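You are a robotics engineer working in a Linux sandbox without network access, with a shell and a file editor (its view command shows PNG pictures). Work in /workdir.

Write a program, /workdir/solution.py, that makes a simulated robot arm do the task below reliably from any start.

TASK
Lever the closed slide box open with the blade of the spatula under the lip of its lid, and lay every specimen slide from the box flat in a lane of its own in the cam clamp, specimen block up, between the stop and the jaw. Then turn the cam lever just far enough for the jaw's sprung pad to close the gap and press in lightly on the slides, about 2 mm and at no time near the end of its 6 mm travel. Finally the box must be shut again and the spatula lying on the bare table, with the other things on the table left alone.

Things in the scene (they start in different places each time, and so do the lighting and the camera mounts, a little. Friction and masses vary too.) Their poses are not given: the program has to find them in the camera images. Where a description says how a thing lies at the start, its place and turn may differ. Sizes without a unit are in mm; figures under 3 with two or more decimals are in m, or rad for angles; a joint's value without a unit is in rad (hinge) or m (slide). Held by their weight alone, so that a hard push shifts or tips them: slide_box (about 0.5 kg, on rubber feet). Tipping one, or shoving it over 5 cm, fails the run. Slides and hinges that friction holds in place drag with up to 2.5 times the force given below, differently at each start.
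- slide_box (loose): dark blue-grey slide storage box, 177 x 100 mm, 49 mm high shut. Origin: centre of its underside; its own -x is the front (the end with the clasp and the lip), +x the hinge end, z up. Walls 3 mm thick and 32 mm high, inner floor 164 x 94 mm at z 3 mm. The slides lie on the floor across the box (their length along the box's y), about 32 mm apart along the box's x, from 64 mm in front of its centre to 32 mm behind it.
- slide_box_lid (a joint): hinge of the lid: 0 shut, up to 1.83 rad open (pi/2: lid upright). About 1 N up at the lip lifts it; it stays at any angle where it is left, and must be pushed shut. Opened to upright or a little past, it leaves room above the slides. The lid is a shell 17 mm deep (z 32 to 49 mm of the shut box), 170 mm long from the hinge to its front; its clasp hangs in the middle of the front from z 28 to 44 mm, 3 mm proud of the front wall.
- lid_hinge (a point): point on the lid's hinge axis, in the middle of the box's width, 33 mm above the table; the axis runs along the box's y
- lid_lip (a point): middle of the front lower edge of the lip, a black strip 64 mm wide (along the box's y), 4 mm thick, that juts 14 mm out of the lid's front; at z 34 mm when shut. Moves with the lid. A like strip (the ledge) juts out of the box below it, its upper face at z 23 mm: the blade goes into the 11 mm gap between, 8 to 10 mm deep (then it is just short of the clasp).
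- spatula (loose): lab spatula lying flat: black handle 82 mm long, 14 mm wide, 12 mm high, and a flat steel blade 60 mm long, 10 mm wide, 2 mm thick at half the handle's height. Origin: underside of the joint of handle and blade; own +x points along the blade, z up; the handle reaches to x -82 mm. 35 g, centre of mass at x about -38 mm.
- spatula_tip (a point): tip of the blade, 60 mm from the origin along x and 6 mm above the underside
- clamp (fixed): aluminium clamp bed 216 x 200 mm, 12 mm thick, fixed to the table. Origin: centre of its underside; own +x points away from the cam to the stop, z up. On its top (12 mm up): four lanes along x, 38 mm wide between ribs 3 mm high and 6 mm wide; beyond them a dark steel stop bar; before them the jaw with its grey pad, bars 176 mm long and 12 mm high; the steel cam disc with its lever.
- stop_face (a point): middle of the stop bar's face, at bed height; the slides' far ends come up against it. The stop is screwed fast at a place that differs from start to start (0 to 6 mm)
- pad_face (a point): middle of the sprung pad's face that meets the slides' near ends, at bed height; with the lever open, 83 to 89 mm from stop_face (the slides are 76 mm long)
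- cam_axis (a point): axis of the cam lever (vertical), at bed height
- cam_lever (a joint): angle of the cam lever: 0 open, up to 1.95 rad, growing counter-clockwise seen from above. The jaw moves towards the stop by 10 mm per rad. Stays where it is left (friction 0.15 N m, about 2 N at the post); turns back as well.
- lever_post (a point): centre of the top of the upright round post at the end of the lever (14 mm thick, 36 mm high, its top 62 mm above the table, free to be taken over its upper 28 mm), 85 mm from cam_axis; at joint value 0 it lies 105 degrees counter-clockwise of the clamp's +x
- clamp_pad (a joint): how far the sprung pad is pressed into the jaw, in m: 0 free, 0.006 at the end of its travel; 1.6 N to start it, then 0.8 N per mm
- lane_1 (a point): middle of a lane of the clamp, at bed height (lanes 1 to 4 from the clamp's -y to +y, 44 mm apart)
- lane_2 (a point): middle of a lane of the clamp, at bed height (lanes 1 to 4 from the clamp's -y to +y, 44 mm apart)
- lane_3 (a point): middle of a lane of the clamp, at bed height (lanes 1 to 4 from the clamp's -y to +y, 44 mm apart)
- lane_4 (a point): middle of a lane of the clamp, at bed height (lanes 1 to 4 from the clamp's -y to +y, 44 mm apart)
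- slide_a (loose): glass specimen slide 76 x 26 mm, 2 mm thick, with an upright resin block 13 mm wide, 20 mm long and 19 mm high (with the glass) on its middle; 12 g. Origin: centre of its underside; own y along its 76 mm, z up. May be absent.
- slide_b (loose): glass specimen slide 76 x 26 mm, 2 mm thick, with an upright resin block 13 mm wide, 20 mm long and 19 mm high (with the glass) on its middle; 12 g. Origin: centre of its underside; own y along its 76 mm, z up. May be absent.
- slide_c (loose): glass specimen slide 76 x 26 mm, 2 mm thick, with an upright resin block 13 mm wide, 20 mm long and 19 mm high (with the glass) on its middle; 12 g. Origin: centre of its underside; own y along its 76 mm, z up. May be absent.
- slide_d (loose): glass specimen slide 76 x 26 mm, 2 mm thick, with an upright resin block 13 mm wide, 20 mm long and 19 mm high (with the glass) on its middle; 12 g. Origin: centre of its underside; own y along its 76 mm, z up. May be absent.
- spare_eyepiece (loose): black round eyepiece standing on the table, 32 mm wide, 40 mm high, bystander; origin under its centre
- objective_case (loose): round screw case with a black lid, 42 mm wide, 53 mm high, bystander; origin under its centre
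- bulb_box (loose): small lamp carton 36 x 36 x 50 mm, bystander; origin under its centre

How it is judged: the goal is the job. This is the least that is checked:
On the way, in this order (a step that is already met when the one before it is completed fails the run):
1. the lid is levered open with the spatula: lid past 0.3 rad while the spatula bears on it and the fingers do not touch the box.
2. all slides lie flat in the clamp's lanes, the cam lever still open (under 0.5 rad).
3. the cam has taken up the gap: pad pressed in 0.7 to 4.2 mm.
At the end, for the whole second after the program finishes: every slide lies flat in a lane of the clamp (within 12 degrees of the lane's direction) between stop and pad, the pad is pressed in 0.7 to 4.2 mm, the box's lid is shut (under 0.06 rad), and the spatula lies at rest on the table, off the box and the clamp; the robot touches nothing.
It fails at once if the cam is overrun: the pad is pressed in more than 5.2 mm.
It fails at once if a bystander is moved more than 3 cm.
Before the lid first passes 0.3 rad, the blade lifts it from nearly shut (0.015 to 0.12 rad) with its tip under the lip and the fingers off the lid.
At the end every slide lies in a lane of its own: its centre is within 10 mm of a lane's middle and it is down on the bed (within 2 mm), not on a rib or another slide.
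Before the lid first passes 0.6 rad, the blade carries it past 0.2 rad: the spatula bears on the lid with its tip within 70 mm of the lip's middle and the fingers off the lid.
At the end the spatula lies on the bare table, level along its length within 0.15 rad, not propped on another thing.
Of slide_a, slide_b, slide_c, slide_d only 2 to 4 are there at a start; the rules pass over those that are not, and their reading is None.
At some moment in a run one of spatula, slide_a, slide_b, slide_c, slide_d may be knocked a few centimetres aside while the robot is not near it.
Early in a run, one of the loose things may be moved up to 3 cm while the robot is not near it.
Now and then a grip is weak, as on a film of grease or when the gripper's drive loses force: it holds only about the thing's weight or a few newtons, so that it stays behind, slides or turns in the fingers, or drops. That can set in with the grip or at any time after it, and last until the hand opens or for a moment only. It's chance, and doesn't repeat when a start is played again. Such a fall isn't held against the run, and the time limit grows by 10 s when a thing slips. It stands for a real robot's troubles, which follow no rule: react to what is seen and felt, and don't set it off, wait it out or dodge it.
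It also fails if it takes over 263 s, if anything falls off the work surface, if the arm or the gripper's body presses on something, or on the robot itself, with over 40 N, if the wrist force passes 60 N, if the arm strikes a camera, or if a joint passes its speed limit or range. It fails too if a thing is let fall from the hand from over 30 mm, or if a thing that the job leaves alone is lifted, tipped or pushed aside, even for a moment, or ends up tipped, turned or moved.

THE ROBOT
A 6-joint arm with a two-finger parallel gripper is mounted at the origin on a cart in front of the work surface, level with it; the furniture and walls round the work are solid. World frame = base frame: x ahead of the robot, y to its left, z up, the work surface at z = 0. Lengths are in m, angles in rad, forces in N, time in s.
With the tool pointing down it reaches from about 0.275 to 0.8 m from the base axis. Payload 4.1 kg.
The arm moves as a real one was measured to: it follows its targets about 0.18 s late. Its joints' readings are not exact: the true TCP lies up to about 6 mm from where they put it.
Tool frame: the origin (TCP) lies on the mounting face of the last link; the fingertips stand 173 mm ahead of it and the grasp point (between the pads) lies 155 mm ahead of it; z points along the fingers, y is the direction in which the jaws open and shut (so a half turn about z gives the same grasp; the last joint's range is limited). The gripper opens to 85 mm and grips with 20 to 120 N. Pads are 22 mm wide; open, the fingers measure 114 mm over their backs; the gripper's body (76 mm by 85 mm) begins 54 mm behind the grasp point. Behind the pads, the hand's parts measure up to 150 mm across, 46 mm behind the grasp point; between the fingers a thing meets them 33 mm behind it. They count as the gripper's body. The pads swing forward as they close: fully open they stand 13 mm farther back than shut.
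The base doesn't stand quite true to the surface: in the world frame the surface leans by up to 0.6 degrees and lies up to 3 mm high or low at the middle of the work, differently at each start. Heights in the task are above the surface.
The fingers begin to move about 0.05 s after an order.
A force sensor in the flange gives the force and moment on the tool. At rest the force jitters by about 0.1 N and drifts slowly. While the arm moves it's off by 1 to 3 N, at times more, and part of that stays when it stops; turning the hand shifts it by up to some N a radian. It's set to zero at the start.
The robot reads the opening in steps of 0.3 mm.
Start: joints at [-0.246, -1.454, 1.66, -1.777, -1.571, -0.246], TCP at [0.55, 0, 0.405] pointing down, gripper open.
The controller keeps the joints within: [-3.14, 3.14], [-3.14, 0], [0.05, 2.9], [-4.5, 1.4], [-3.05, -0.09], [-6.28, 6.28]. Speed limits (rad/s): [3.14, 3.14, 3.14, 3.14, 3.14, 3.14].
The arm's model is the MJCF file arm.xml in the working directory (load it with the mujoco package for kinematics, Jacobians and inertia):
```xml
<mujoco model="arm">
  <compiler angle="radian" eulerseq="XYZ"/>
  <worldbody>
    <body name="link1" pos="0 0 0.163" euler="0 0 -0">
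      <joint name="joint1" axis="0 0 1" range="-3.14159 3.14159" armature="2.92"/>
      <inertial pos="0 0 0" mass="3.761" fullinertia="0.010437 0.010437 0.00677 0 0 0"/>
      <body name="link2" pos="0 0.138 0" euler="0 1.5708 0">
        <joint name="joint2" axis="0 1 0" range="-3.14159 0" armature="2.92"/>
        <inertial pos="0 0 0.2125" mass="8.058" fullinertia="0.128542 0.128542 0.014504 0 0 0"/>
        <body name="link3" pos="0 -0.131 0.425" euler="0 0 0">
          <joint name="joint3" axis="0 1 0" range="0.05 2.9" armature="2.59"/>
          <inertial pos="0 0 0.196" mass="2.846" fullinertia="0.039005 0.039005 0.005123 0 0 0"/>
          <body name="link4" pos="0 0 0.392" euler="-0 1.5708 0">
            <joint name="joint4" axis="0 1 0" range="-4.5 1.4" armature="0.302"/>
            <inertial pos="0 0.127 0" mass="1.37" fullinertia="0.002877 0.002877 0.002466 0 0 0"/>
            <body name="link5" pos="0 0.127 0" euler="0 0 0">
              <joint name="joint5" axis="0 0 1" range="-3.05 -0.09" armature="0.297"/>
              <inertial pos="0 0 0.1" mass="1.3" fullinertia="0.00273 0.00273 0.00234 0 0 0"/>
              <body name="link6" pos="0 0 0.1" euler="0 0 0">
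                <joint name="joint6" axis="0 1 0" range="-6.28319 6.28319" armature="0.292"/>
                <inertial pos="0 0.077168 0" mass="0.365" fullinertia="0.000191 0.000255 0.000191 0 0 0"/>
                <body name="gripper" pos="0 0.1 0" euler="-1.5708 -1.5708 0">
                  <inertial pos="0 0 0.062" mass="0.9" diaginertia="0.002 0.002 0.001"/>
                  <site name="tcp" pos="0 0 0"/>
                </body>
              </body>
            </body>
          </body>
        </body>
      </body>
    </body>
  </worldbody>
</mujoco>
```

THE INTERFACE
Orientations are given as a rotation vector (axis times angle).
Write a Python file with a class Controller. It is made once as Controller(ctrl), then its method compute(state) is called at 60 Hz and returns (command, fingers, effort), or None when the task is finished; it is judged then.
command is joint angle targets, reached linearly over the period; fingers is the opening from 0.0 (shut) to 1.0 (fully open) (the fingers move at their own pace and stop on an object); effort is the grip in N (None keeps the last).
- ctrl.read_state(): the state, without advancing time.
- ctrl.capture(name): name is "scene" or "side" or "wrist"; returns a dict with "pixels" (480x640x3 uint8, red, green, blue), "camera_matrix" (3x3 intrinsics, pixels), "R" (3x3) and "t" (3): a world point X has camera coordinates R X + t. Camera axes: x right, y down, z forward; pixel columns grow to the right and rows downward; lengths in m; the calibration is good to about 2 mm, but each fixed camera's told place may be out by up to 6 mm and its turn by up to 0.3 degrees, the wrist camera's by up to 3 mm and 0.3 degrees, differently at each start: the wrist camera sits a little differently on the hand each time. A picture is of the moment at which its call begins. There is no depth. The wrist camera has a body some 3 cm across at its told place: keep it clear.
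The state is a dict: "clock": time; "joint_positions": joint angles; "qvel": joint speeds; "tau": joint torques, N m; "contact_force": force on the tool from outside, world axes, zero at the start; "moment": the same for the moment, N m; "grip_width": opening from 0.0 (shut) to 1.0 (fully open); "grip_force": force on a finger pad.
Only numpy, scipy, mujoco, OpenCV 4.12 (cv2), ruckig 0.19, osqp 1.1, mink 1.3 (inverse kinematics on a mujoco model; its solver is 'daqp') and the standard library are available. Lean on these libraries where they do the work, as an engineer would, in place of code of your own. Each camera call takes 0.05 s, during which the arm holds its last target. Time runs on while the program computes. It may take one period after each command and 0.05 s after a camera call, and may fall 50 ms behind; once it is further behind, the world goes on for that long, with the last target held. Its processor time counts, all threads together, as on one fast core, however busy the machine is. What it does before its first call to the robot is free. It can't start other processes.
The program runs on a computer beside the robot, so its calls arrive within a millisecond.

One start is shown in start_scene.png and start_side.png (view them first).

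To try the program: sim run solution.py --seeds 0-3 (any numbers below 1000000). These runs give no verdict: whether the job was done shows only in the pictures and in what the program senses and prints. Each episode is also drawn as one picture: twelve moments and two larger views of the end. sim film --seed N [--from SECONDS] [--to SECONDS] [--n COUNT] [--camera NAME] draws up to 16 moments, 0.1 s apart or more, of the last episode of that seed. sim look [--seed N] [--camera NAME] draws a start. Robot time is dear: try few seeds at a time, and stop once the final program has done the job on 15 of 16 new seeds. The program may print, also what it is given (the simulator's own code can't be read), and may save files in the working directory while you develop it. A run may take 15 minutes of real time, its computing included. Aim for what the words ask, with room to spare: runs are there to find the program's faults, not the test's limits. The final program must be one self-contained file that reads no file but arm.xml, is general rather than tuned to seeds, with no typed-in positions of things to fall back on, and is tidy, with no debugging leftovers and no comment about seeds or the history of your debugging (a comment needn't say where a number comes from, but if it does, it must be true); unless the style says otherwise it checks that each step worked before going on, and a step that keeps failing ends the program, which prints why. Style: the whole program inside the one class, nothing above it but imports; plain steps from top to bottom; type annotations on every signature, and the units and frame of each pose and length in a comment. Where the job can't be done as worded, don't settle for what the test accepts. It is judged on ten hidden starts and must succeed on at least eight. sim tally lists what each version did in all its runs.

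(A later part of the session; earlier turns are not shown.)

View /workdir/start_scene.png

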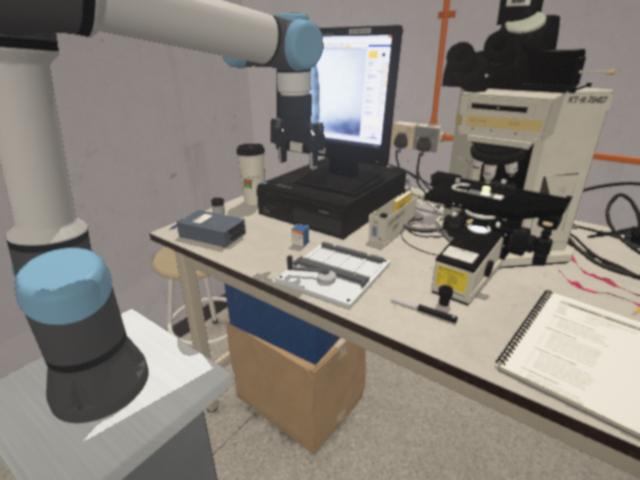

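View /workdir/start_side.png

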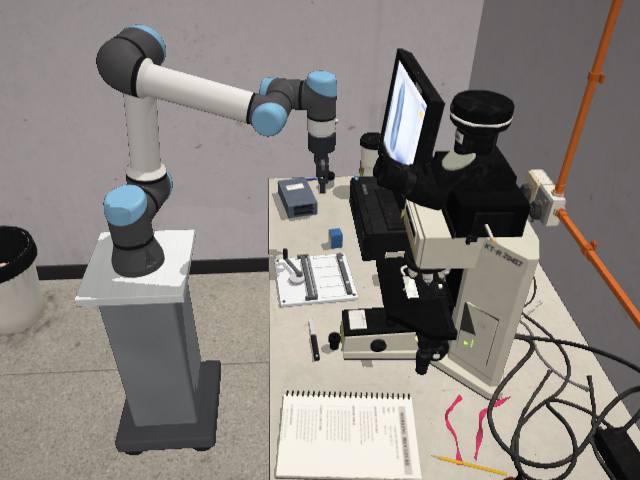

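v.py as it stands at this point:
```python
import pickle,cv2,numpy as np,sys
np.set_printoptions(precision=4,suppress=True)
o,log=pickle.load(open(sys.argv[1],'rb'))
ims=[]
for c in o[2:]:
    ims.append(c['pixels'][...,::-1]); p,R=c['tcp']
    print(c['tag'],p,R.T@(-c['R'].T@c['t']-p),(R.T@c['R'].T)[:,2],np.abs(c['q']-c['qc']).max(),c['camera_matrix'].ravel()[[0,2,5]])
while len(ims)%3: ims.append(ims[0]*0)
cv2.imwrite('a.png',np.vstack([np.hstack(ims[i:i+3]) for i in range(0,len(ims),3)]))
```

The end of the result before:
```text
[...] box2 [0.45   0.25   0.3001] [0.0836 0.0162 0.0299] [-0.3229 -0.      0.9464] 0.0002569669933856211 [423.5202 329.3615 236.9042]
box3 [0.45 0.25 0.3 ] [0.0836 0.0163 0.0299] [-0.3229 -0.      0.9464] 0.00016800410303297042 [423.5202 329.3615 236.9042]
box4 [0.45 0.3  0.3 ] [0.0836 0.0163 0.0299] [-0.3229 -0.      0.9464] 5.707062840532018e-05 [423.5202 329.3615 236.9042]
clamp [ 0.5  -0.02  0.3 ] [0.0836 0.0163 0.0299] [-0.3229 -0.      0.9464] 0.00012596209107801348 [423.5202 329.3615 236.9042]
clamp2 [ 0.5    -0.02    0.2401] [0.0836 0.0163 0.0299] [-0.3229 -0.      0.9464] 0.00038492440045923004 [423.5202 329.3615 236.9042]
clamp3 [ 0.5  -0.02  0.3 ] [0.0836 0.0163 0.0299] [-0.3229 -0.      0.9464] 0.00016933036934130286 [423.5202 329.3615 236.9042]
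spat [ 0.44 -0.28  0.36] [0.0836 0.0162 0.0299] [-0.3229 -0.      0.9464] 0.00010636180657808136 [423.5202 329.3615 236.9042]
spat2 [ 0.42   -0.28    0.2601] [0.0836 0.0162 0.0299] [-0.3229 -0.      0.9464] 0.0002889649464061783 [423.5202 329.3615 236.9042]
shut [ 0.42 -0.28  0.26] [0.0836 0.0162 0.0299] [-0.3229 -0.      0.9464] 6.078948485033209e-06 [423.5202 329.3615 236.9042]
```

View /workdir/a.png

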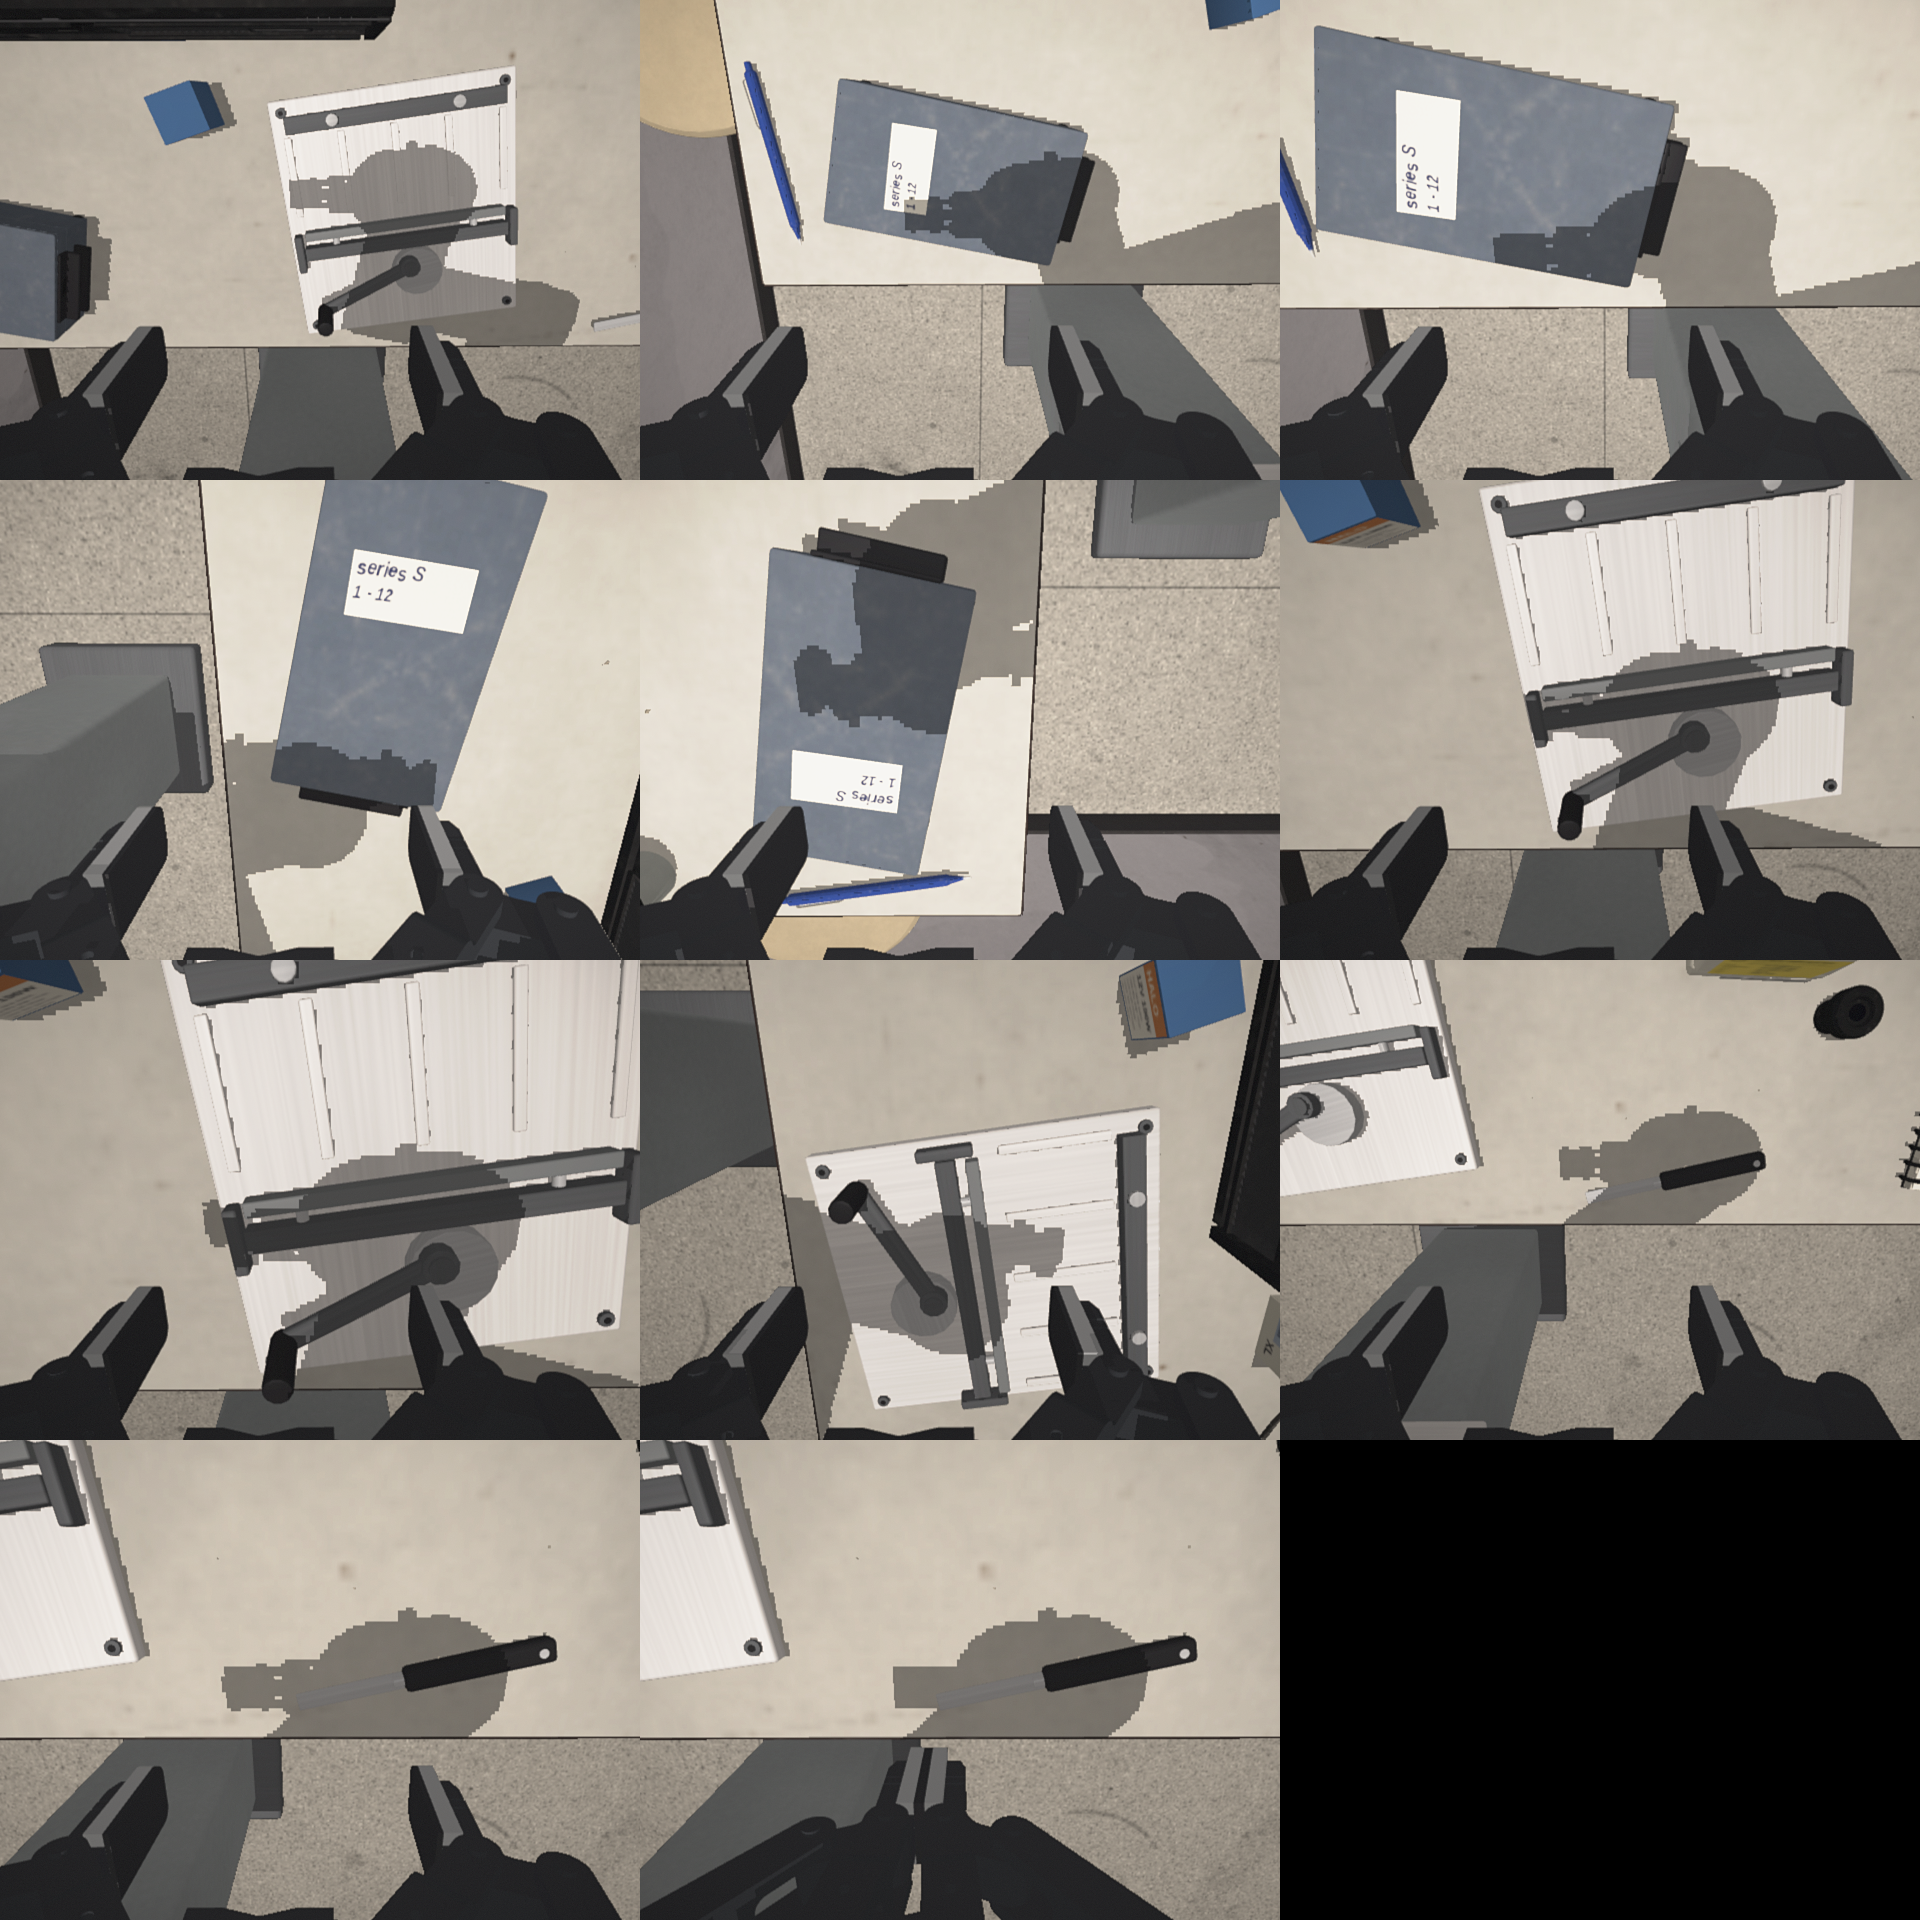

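```bash
cd /workdir; cat > u.py <<'E'
import pickle,cv2,numpy as np,sys
np.set_printoptions(precision=4,suppress=True,linewidth=160)
def load(f):
    o,log=pickle.load(open(f,'rb')); return {c['tag']:c for c in o},log
def proj(c,X):
    x=(np.asarray(X)@c['R'].T+c['t'])@c['camera_matrix'].T; return x[...,:2]/x[...,2:]
def back(c,uv,z):
    d=c['R'].T@np.linalg.solve(c['camera_matrix'],np.r_[uv,1.]); o=-c['R'].T@c['t']; return o+d*(z-o[2])/d[2]
def zoom(im,x0,y0,w,h,k,gamma=0.6):
    z=cv2.resize(im[y0:y0+h,x0:x0+w,::-1],None,fx=k,fy=k,interpolation=cv2.INTER_NEAREST)
    return (255*(z/255.)**gamma).astype(np.uint8)
def grid(ims,nc):
    h=max(i.shape[0] for i in ims); w=max(i.shape[1] for i in ims)
    ims=[cv2.copyMakeBorder(i,0,h-i.shape[0],0,w-i.shape[1],cv2.BORDER_CONSTANT) for i in ims]
    while len(ims)%nc: ims.append(ims[0]*0)
    return np.vstack([np.hstack(ims[i:i+nc]) for i in range(0,len(ims),nc)])
E
cat > t.py <<'E'
from u import *
ims=[]
for f in ['3543','3589']:
    D,_=load(f'data/p1_{f}.pkl')
    for tag,x0,w in [('box3',70,0),('box3',390,0),('shut',240,-1)]:
        c=D[tag]; p,R=c['tcp']; z=zoom(c['pixels'],x0,300,120,120,5)
        pts=[]
        for sy in (-1,1):
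            for x in (-.011,.011):
                for zz in ((.160,.1225) if w==0 else (.173,.1355)):
                    pts.append([x,sy*(.0425 if w==0 else 0),zz])
        uv=proj(c,np.array(pts)@R.T+p)
        for a in uv: cv2.circle(z,tuple(((a-[x0,300]+.5)*5).astype(int)),3,(0,0,255),-1)
        ims.append(z)
cv2.imwrite('a.png',grid(ims,3))
D,_=load(f'data/p1_3589.pkl')
cv2.imwrite('b.png',grid([zoom(D[t]['pixels'],0,0,640,480,1.5,1) for t in ['clamp','clamp2','clamp3','box2']],2))
E
python3 t.py
```

View /workdir/a.png

View /workdir/b.png

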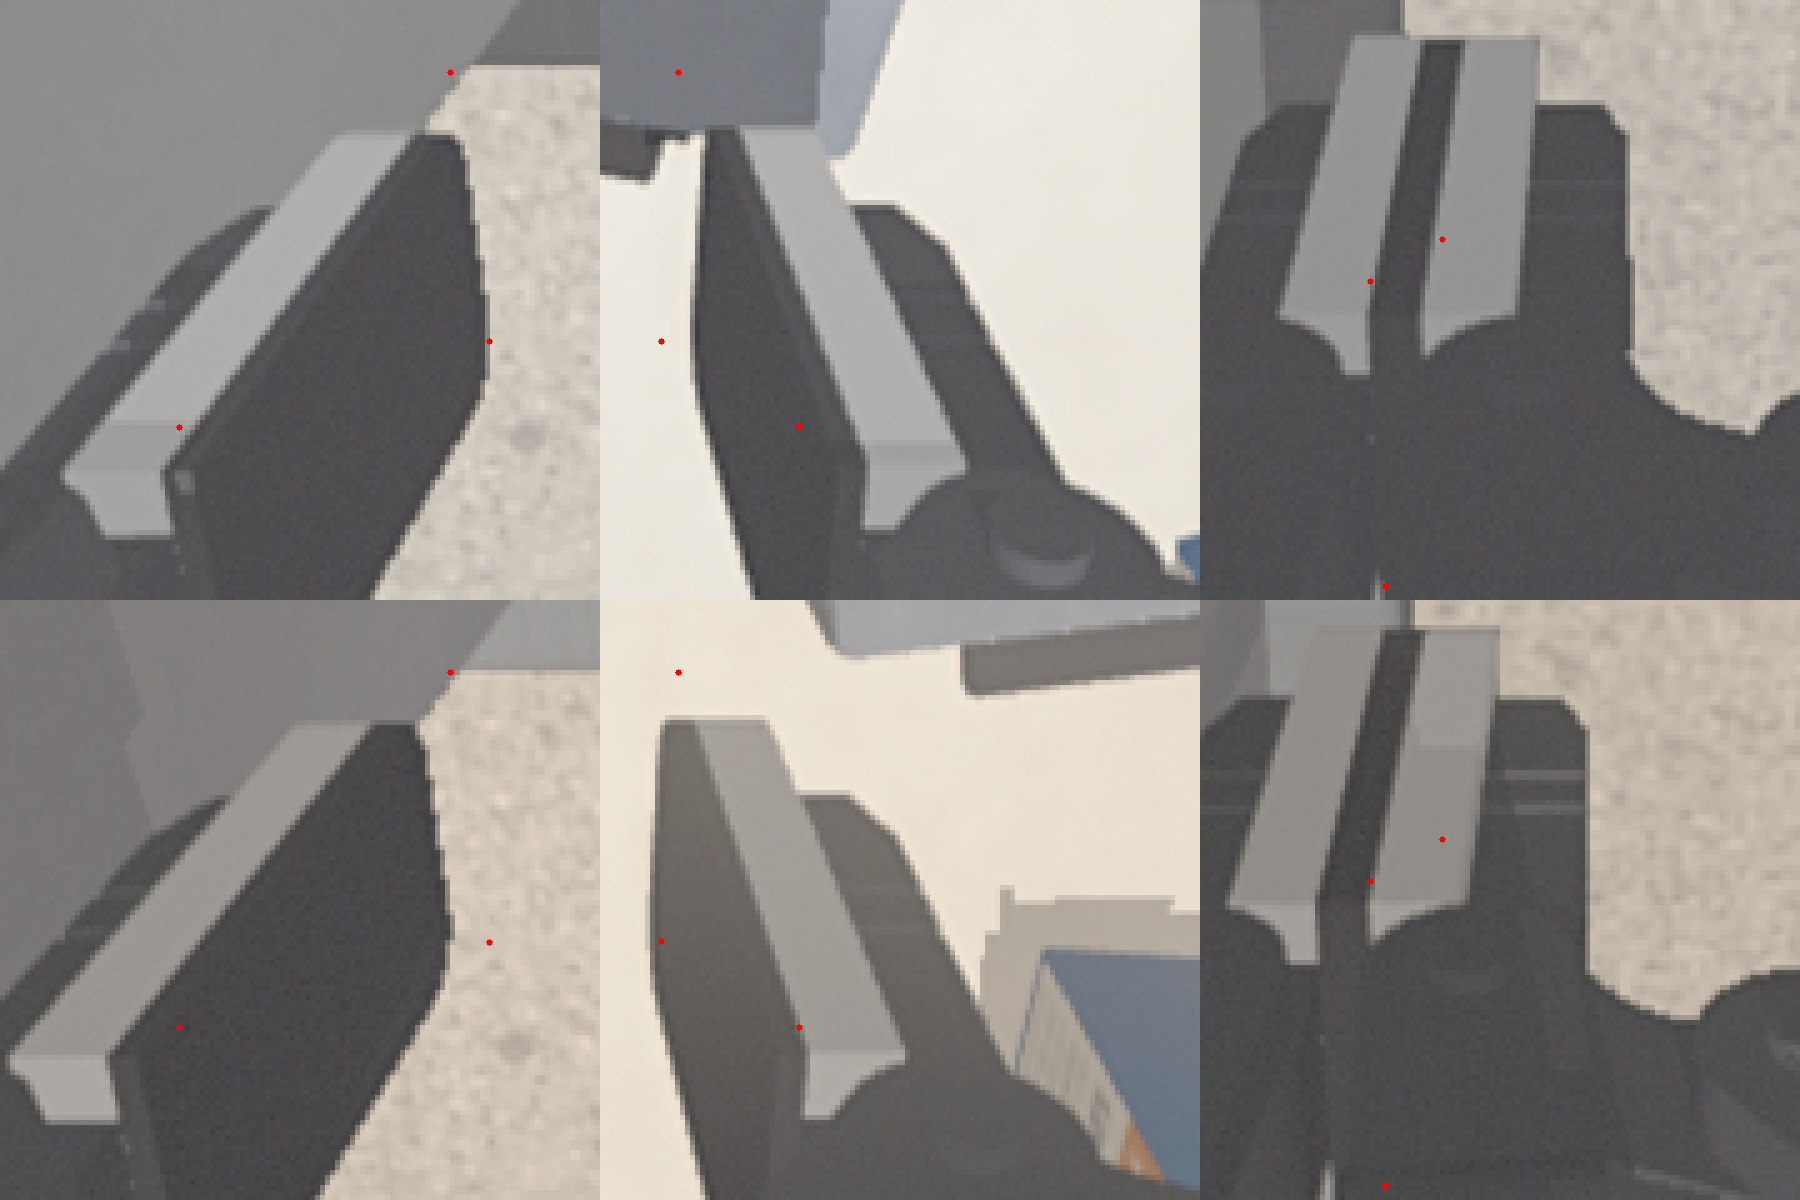

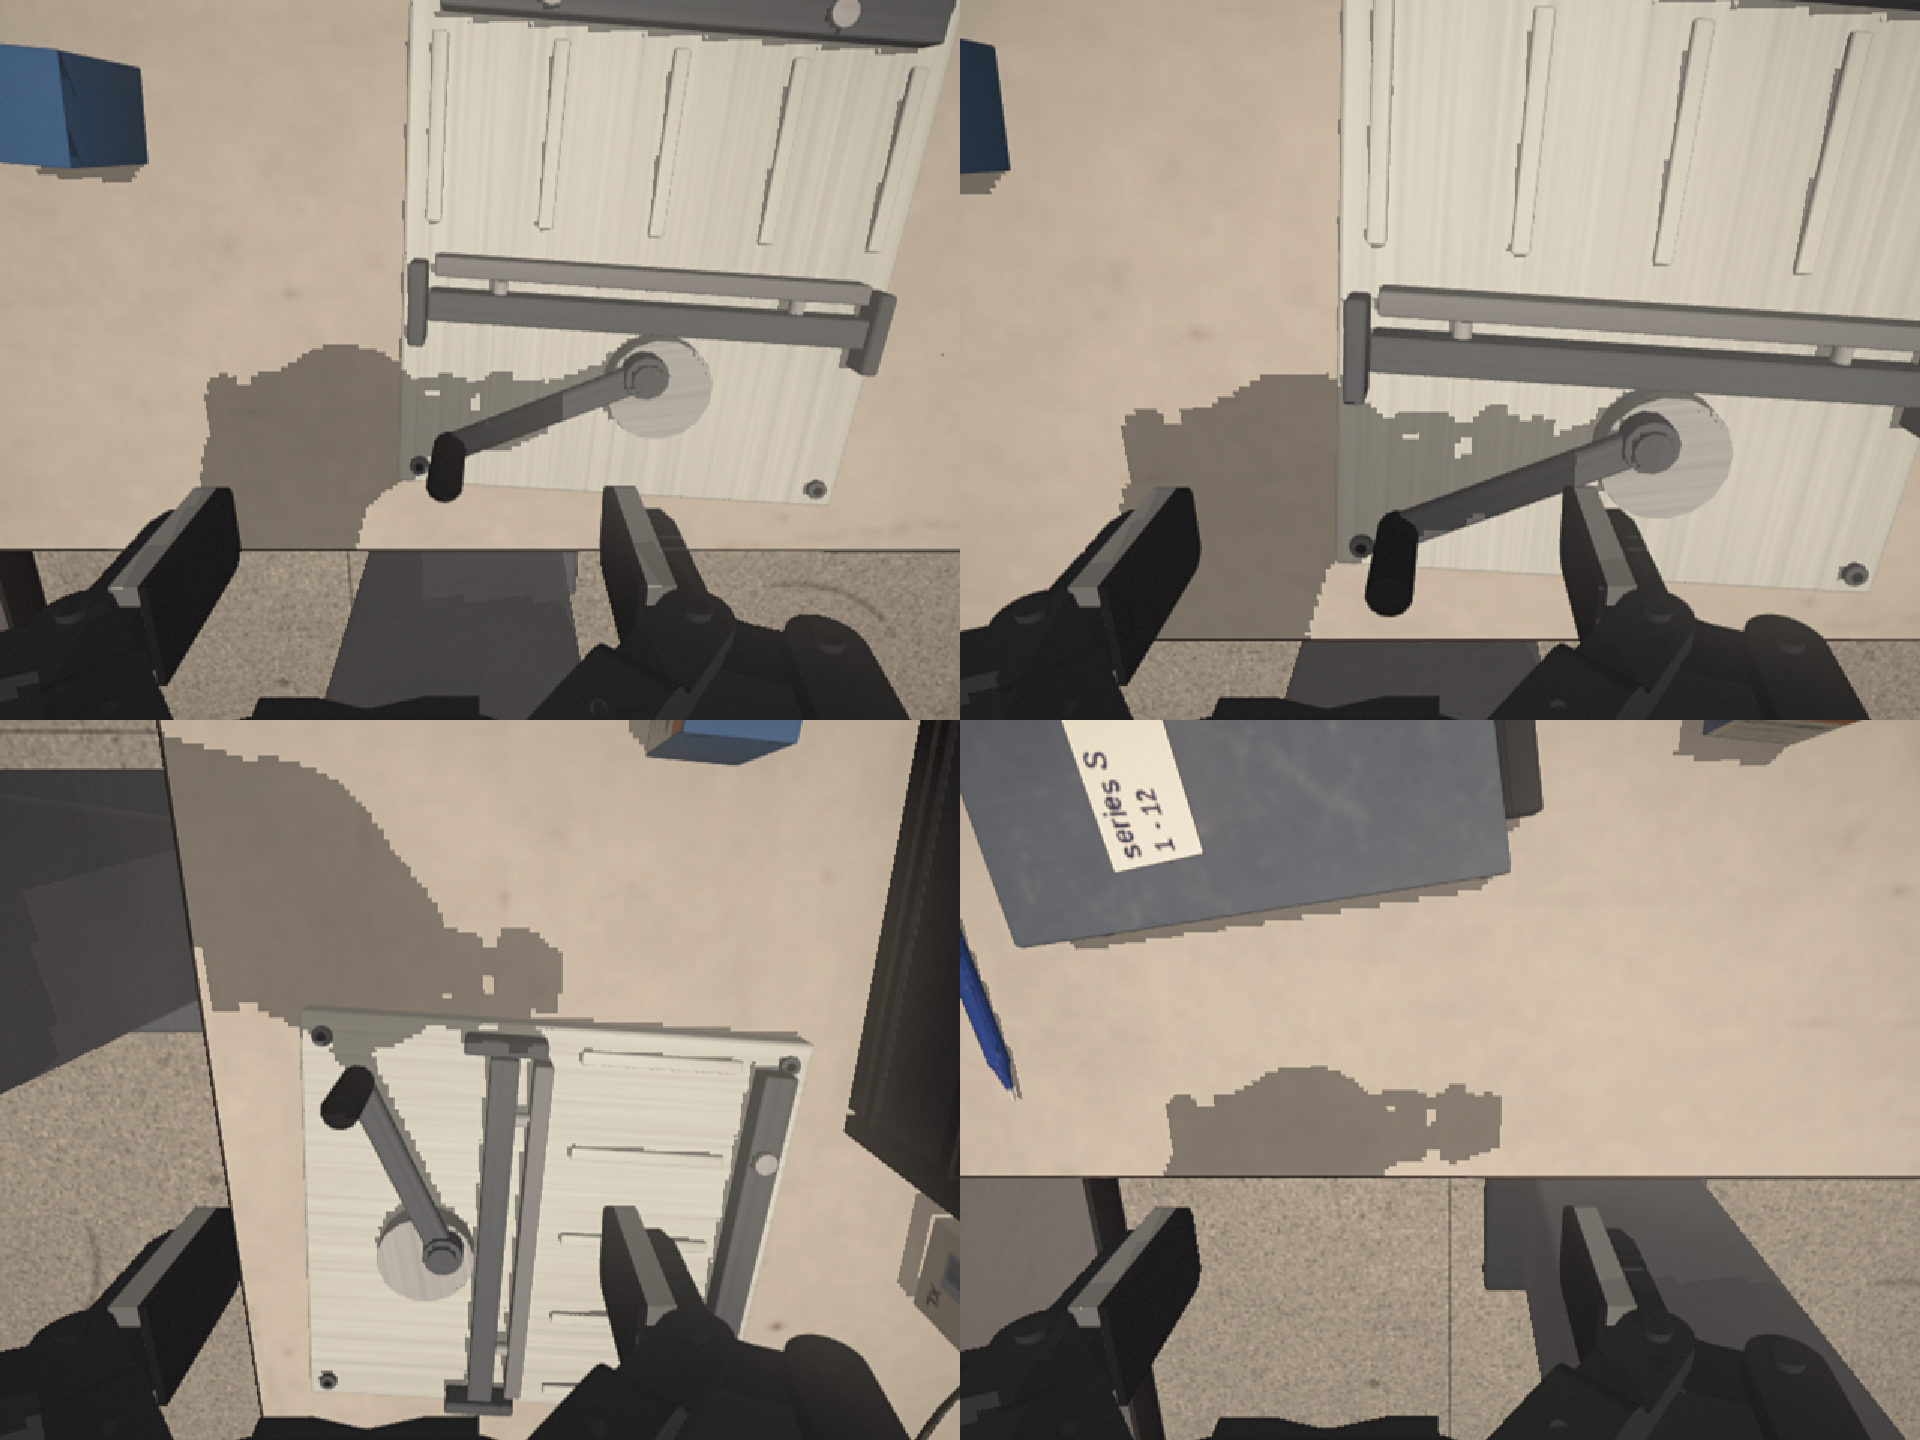

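```bash
cd /workdir; cat > probe2.py <<'E'
import numpy as np, pickle
E
sed -n '1,/def run/p' probe1.py | head -n -1 > probe2.py; cat >> probe2.py <<'E'
    def run(s):
        s.snap('start')
        def tl(y,a,ax='y'): return s.down(y)@Rot.from_euler(ax,a).as_matrix()
        h=np.pi/2
        V=[('c0',(0.52,-0.03,0.33),tl(0,0)),('c1',(0.47,-0.03,0.30),tl(0,0.33)),('c2',(0.5,-0.03,0.33),tl(h,0)),('c3',(0.5,-0.03,0.33),tl(-h,0)),
           ('c4',(0.52,0.08,0.28),tl(-h,0.33)),('c5',(0.48,0.06,0.33),tl(0,0.3,'x')),('c6',(0.47,-0.02,0.33),tl(-np.pi+.01,0)),('m',(0.47,0.1,0.35),tl(-h,0)),
           ('b0',(0.48,0.31,0.36),tl(-h,0)),('b1',(0.48,0.31,0.36),tl(0,0)),('b2',(0.48,0.31,0.36),tl(h,0)),('b3',(0.48,0.05,0.25),tl(h,0.5)),('m2',(0.45,0.15,0.26),tl(0,0))]
        for tag,p,R in V:
            yield from s.move(p,R); s.snap(tag)
        s.snap('fopen'); s.f=0.0
        yield from s.move((0.45,0.15,0.182),s.down(0)); s.snap('fshut')
        f0=s.st['contact_force'].copy(); z=0.182
        while z>0.162 and s.st['contact_force'][2]-f0[2]<8:
            z-=0.003/60; s.q=s.ik(np.array([.45,.15,z]),s.down(0),s.q); yield
            if s.st['contact_force'][2]-f0[2]>0.7: print('%.5f %.5f %.2f'%(z,s.fk(s.st['joint_positions'])[0][2],s.st['contact_force'][2]-f0[2]))
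        s.snap('touch')
        yield from s.move((0.45,0.15,0.3),s.down(0)); s.f=1.
        for tag,p,R in [('s0',(0.45,-0.28,0.3),tl(0,0)),('s1',(0.43,-0.3,0.26),tl(h,0))]:
            yield from s.move(p,R); s.snap(tag)
        k=int(1e4*abs(s.c.capture('scene')["t"][0]))
        pickle.dump((s.out,s.log),open(f'data/p2_{k}.pkl','wb')); print(k)
E
sed -n '/def compute/,$p' probe1.py >> probe2.py; sim run probe2.py --seeds 0-2; python3 v.py data/p2_3543.pkl >/dev/null
```

View /workdir/a.png

```text
seed 0: ran (39.5 s)
  peaks (forces smoothed over 0.04 s; joint_speed as a share of its limit): {'wrist_N': 17.71, 'joint_speed': 0.57}
  printed:
    0.17870 0.17922 0.82
    0.17865 0.17917 0.71
    0.17845 0.17897 0.83
    0.17800 0.17852 0.83
    0.17740 0.17792 1.51
    0.17735 0.17788 3.66
    0.17730 0.17786 5.88
    0.17725 0.17785 7.32
    0.17720 0.17783 9.02
    3543
seed 1: ran (40.57 s)
  peaks (forces smoothed over 0.04 s; joint_speed as a share of its limit): {'wrist_N': 17.76, 'joint_speed': 0.57}
  printed:
    0.17420 0.17473 2.56
    0.17415 0.17471 5.08
    0.17410 0.17469 6.90
    0.17405 0.17468 8.71
    3589
seed 2: ran (40.6 s)
  peaks (forces smoothed over 0.04 s; joint_speed as a share of its limit): {'wrist_N': 18.58, 'joint_speed': 0.57}
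  printed:
    0.17415 0.17468 2.21
    0.17410 0.17465 3.99
    0.17405 0.17463 6.19
    0.17400 0.17461 7.69
    0.17395 0.17460 9.50
    3632
seed 0 drawn, picture: /workdir/pics/film_7_0.png
seed 1 drawn, picture: /workdir/pics/film_7_1.png
seed 2 drawn, picture: /workdir/pics/film_7_2.png
3 run
```

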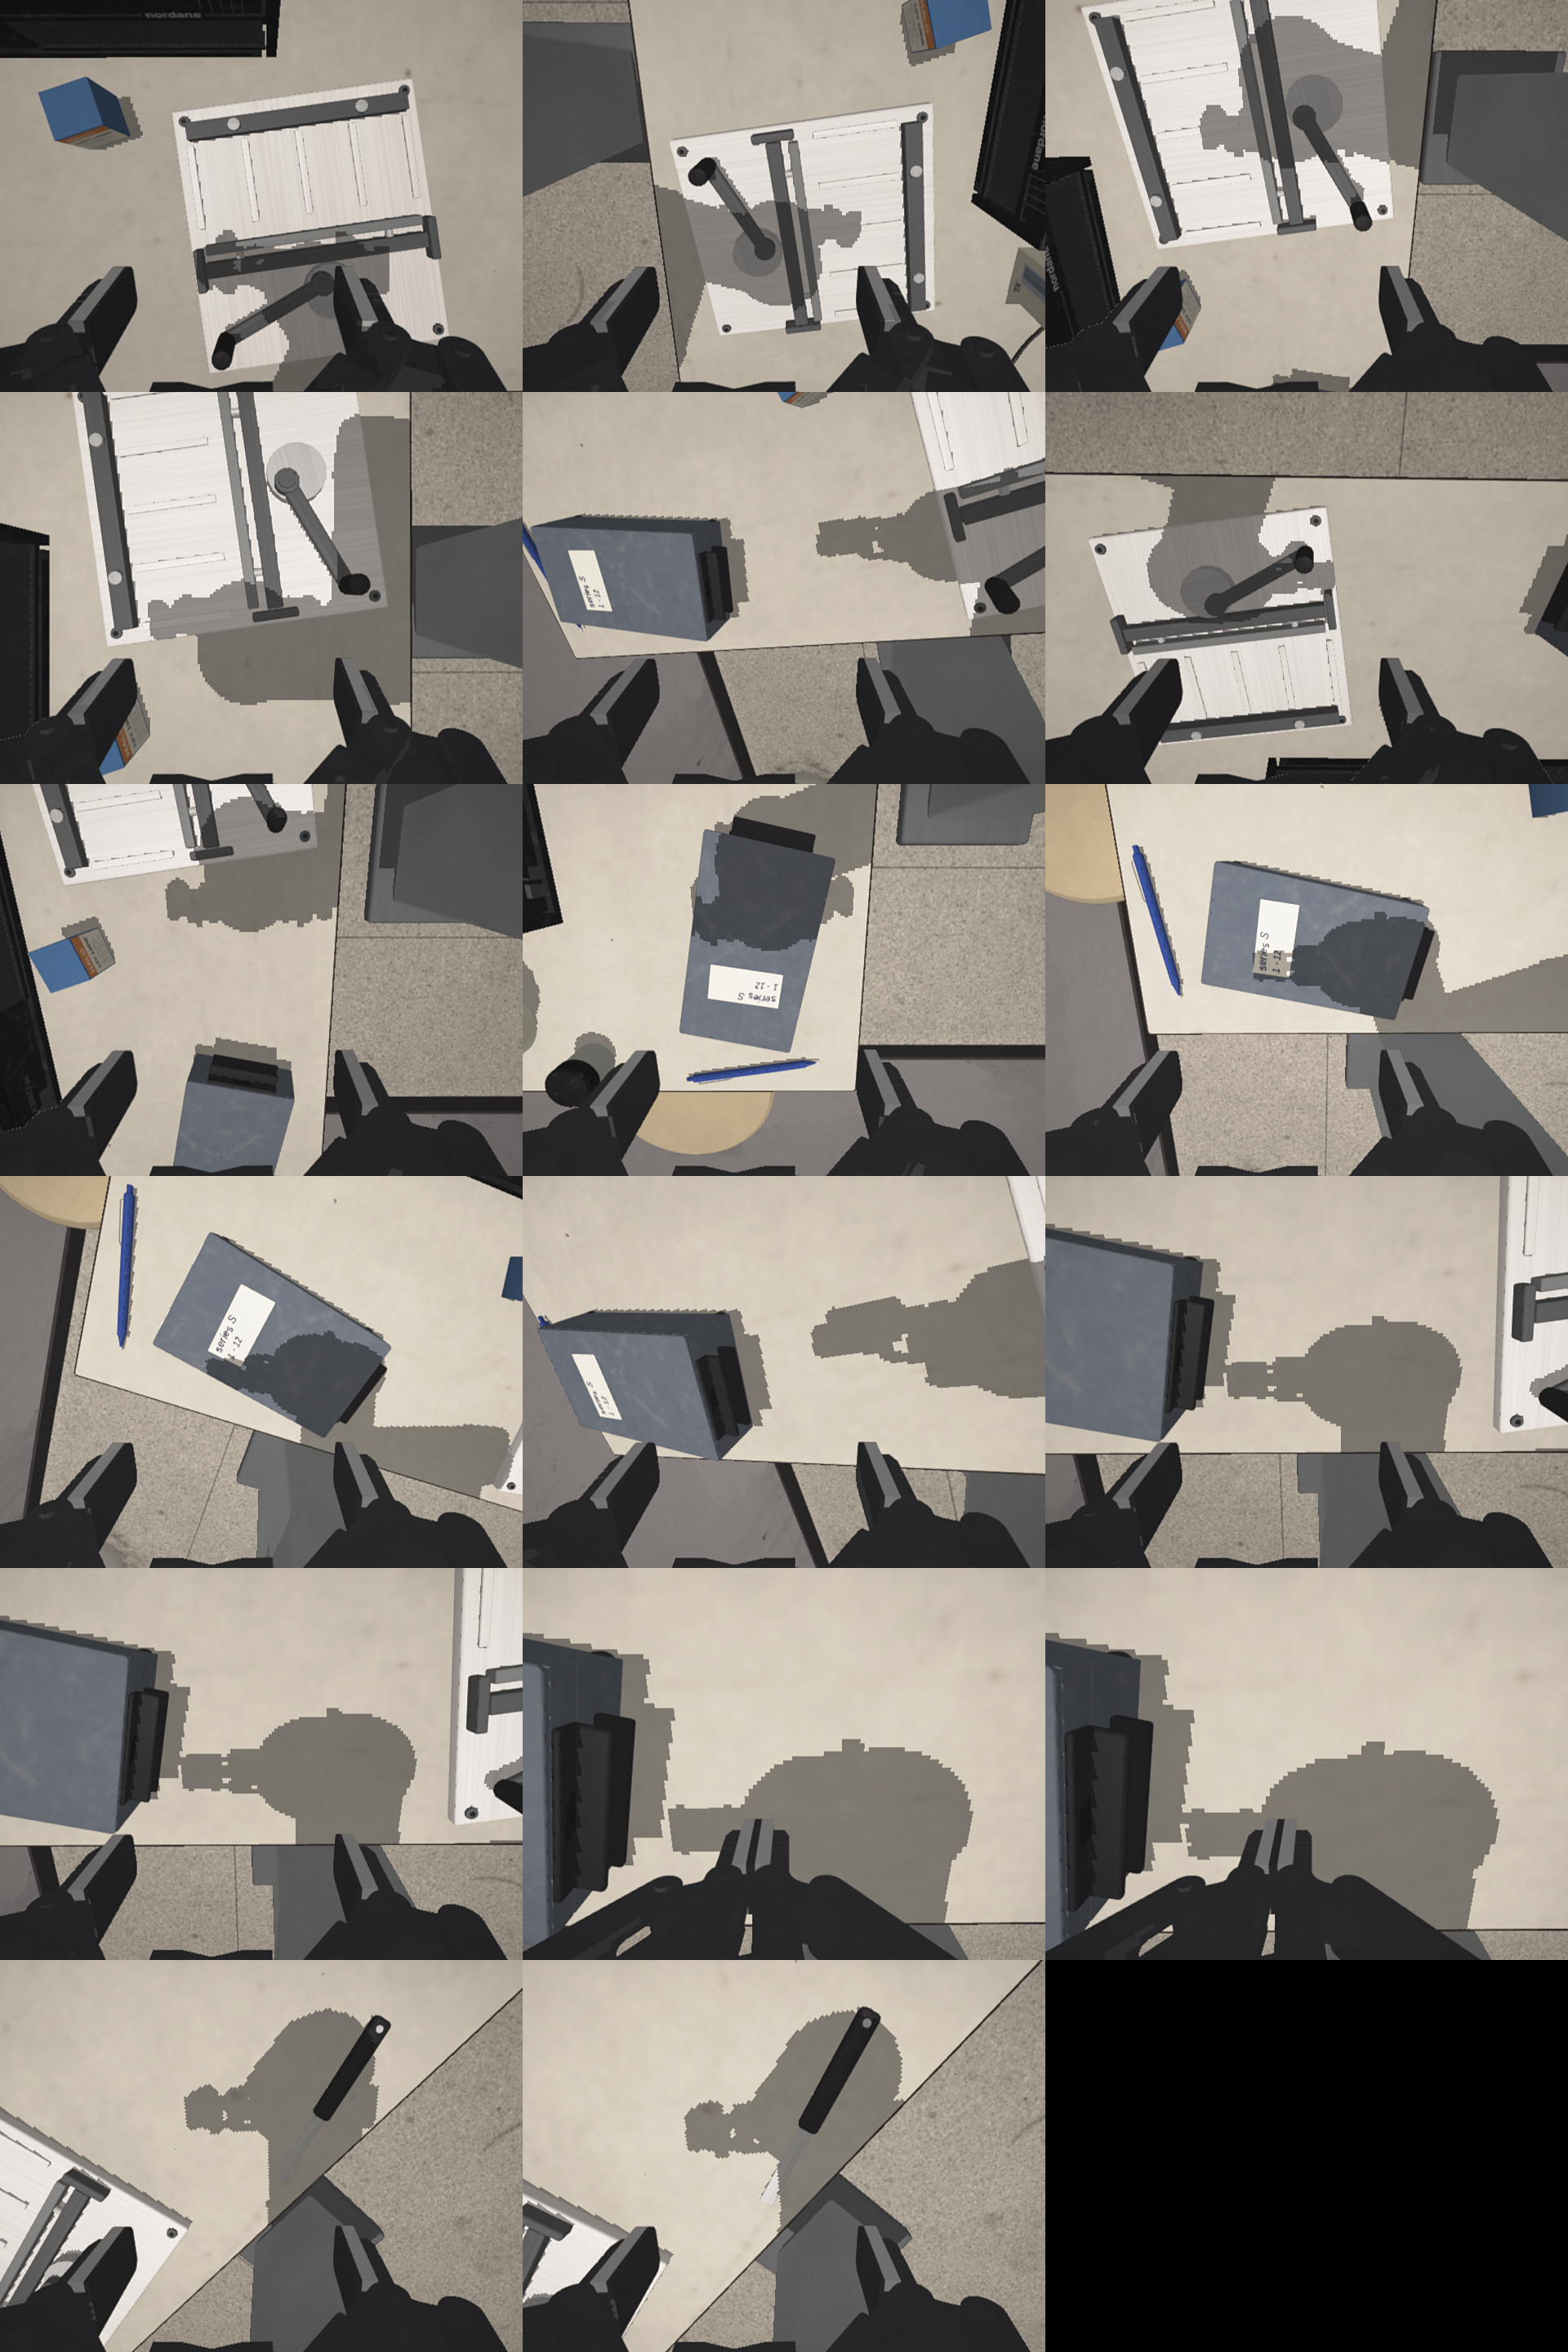

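```bash
cd /workdir; cat > t.py <<'E'
from u import *
for f in ['3543','3589']:
    D,log=load(f'data/p2_{f}.pkl')
    for t,c in D.items(): print(t,c['q'],c['qc']-c['q'],c['tcp'][0],np.degrees(np.arctan2(c['tcp'][1][1,0],c['tcp'][1][0,0])))
E
python3 t.py; sed -n '/def run/,$p' probe2.py | head -12
```

```text
start [-0.2461 -1.4535  1.66   -1.7773 -1.5708 -0.2461] [0. 0. 0. 0. 0. 0.] [0.55   0.     0.4047] 0.0008980102711935328
c0 [-0.3177 -1.468   1.8764 -1.9791 -1.5708 -0.3177] [-0.0001 -0.      0.0003 -0.0003  0.     -0.0001] [ 0.52   -0.03    0.3301] -0.0011646325943493966
c1 [-0.3788 -1.5695  2.1764 -2.4851 -1.4509 -0.3601] [-0.0001 -0.0002  0.0006 -0.0012  0.0003 -0.0001] [ 0.4701 -0.03    0.3   ] -0.0028757354196907755
c2 [-0.3308 -1.5152  1.9283 -1.9839 -1.5708 -1.9014] [ 0.      0.     -0.      0.     -0.     -0.0001] [ 0.5  -0.03  0.33] 89.99079524972078
c3 [-0.3307 -1.5152  1.9283 -1.9838 -1.5708 -5.0431] [-0.  0. -0.  0.  0. -0.] [ 0.5  -0.03  0.33] -90.00259591223093
c4 [-0.0419 -1.377   1.9328 -2.1409 -1.9003 -4.7567] [ 0.0002  0.0001 -0.     -0.0001 -0.0002  0.0002] [0.52   0.0799 0.28  ] -89.99719086417288
c5 [-0.219  -1.5651  1.9737 -1.9124 -1.2782 -6.2832] [-0.      0.     -0.      0.0001  0.     -0.2289] [0.48 0.06 0.33] -12.54739794345676
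c6 [-0.3314 -1.5893  2.0039 -1.9855 -1.5708 -3.483 ] [ 0.  0. -0.  0.  0.  0.] [ 0.47 -0.02  0.33] -179.42457736216735
m [-0.073  -1.5837  1.9433 -1.9305 -1.5708 -4.7852] [ 0.      0.     -0.      0.      0.     -0.0002] [0.47 0.1  0.35] -90.0101589522987
b0 [ 0.3367 -1.376   1.6871 -1.8818 -1.5708 -4.3757] [ 0.0001  0.     -0.0001  0.      0.      0.0001] [0.48 0.31 0.36] -89.99915816271242
b1 [ 0.3367 -1.376   1.687  -1.8818 -1.5708 -5.9463] [ 0.     -0.     -0.      0.     -0.     -0.0002] [0.48 0.31 0.36] -0.009948493610355932
b2 [ 0.3367 -1.376   1.687  -1.8818 -1.5708 -6.2832] [-0.     -0.     -0.     -0.     -0.     -1.2341] [0.48 0.31 0.36] 19.29368717339366
b3 [-0.2786 -1.4608  2.0967 -2.0576 -1.0918 -6.2832] [-0.      0.      0.      0.      0.     -1.8859] [0.48 0.05 0.25] -15.961818479458074
m2 [ 0.0353 -1.4881  2.1043 -2.187  -1.5708 -6.2479] [ 0.     -0.     -0.      0.0001 -0.      0.0001] [0.45 0.15 0.26] 0.0038024941956790598
fopen [ 0.0353 -1.4881  2.1043 -2.187  -1.5708 -6.2479] [ 0.     -0.     -0.      0.0001 -0.      0.0001] [0.45 0.15 0.26] 0.0038024941956790598
fshut [ 0.0354 -1.3415  2.1925 -2.4217 -1.5708 -6.2478] [ 0.      0.0002  0.0001 -0.0004  0.     -0.    ] [0.45   0.15   0.1821] -0.00032280703257847924
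touch [ 0.0354 -1.3321  2.1962 -2.4351 -1.5708 -6.2478] [-0.      0.0014  0.0005 -0.0017  0.      0.    ] [0.45   0.15   0.1778] 0.002427367107160301
s0 [-0.8122 -1.4148  1.9001 -2.056  -1.5708 -6.2832] [-0.      0.     -0.      0.     -0.     -0.8122] [ 0.45 -0.28  0.3 ] -46.53435064165887
s1 [-0.8676 -1.3757  1.9713 -2.1664 -1.5708 -6.2832] [-0.      0.      0.     -0.      0.     -2.4384] [ 0.43 -0.3   0.26] -49.70945355915584
start [-0.2461 -1.4535  1.66   -1.7773 -1.5708 -0.2461] [0. 0. 0. 0. 0. 0.] [0.55   0.     0.4047] 0.00021045919559065394
c0 [-0.3177 -1.468   1.8764 -1.9791 -1.5708 -0.3177] [-0.0001 -0.      0.0003 -0.0003  0.     -0.0001] [ 0.52   -0.03    0.3301] -0.0011646325943493966
c1 [-0.3788 -1.5695  2.1764 -2.4851 -1.4509 -0.3601] [-0.0001 -0.0002  0.0006 -0.0012  0.0003 -0.0001] [ 0.4701 -0.03    0.3001] -0.0027888807854406896
c2 [-0.3308 -1.5152  1.9283 -1.9839 -1.5708 -1.9014] [ 0.      0.     -0.      0.     -0.     -0.0001] [ 0.5  -0.03  0.33] 89.99079524972078
c3 [-0.3307 -1.5152  1.9283 -1.9838 -1.5708 -5.0431] [-0.  0. -0.  0. -0. -0.] [ 0.5  -0.03  0.33] -90.00259590661814
c4 [-0.0419 -1.377   1.9328 -2.1409 -1.9003 -4.7567] [ 0.0002  0.0001 -0.     -0.0001 -0.0002  0.0002] [0.52   0.0799 0.28  ] -89.99766110952002
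c5 [-0.219  -1.5651  1.9737 -1.9124 -1.2782 -6.2832] [-0.     -0.     -0.      0.0001  0.     -0.2289] [0.48 0.06 0.33] -12.547397945075776
c6 [-0.3314 -1.5893  2.0039 -1.9855 -1.5708 -3.483 ] [-0.  0. -0.  0.  0.  0.] [ 0.47 -0.02  0.33] -179.4238898128132
m [-0.073  -1.5837  1.9433 -1.9305 -1.5708 -4.7852] [ 0.      0.     -0.      0.      0.     -0.0001] [0.47 0.1  0.35] -90.00947140294454
b0 [ 0.3367 -1.376   1.6871 -1.8818 -1.5708 -4.3757] [ 0.0001  0.     -0.0001  0.      0.      0.0001] [0.48 0.31 0.36] -89.99915816271242
b1 [ 0.3367 -1.376   1.687  -1.8818 -1.5708 -5.9463] [-0.      0.     -0.      0.      0.     -0.0002] [0.48 0.31 0.36] -0.009260945254380712
b2 [ 0.3367 -1.376   1.687  -1.8818 -1.5708 -6.2832] [ 0.     -0.     -0.      0.     -0.     -1.2341] [0.48 0.31 0.36] 19.292999624039464
b3 [-0.2786 -1.4608  2.0967 -2.0576 -1.0918 -6.2832] [-0.      0.      0.      0.      0.     -1.8859] [0.48 0.05 0.25] -15.961818479458074
m2 [ 0.0353 -1.4881  2.1043 -2.187  -1.5708 -6.2479] [ 0.     -0.     -0.      0.0001 -0.      0.0001] [0.45 0.15 0.26] 0.0038024941956790598
fopen [ 0.0353 -1.4881  2.1043 -2.187  -1.5708 -6.2479] [ 0.     -0.     -0.      0.0001 -0.      0.0001] [0.45 0.15 0.26] 0.0038024941956790598
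fshut [ 0.0354 -1.3415  2.1925 -2.4218 -1.5708 -6.2478] [ 0.      0.0002  0.0001 -0.0004 -0.     -0.    ] [0.45   0.15   0.1821] -0.00032280562274237737
touch [ 0.0354 -1.3251  2.1989 -2.4447 -1.5708 -6.2478] [-0.      0.0014  0.0005 -0.0017  0.     -0.    ] [0.45   0.15   0.1747] 0.0010522796027046617
s0 [-0.8122 -1.4148  1.9001 -2.056  -1.5708 -6.2832] [-0.      0.     -0.      0.      0.     -0.8122] [ 0.45 -0.28  0.3 ] -46.53503819101302
s1 [-0.8676 -1.3757  1.9713 -2.1664 -1.5708 -6.2832] [-0.      0.      0.     -0.      0.     -2.4384] [ 0.43 -0.3   0.26] -49.70945355915584
    def run(s):
        s.snap('start')
        def tl(y,a,ax='y'): return s.down(y)@Rot.from_euler(ax,a).as_matrix()
        h=np.pi/2
        V=[('c0',(0.52,-0.03,0.33),tl(0,0)),('c1',(0.47,-0.03,0.30),tl(0,0.33)),('c2',(0.5,-0.03,0.33),tl(h,0)),('c3',(0.5,-0.03,0.33),tl(-h,0)),
           ('c4',(0.52,0.08,0.28),tl(-h,0.33)),('c5',(0.48,0.06,0.33),tl(0,0.3,'x')),('c6',(0.47,-0.02,0.33),tl(-np.pi+.01,0)),('m',(0.47,0.1,0.35),tl(-h,0)),
           ('b0',(0.48,0.31,0.36),tl(-h,0)),('b1',(0.48,0.31,0.36),tl(0,0)),('b2',(0.48,0.31,0.36),tl(h,0)),('b3',(0.48,0.05,0.25),tl(h,0.5)),('m2',(0.45,0.15,0.26),tl(0,0))]
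        for tag,p,R in V:
            yield from s.move(p,R); s.snap(tag)
        s.snap('fopen'); s.f=0.0
        yield from s.move((0.45,0.15,0.182),s.down(0)); s.snap('fshut')
        f0=s.st['contact_force'].copy(); z=0.182
```

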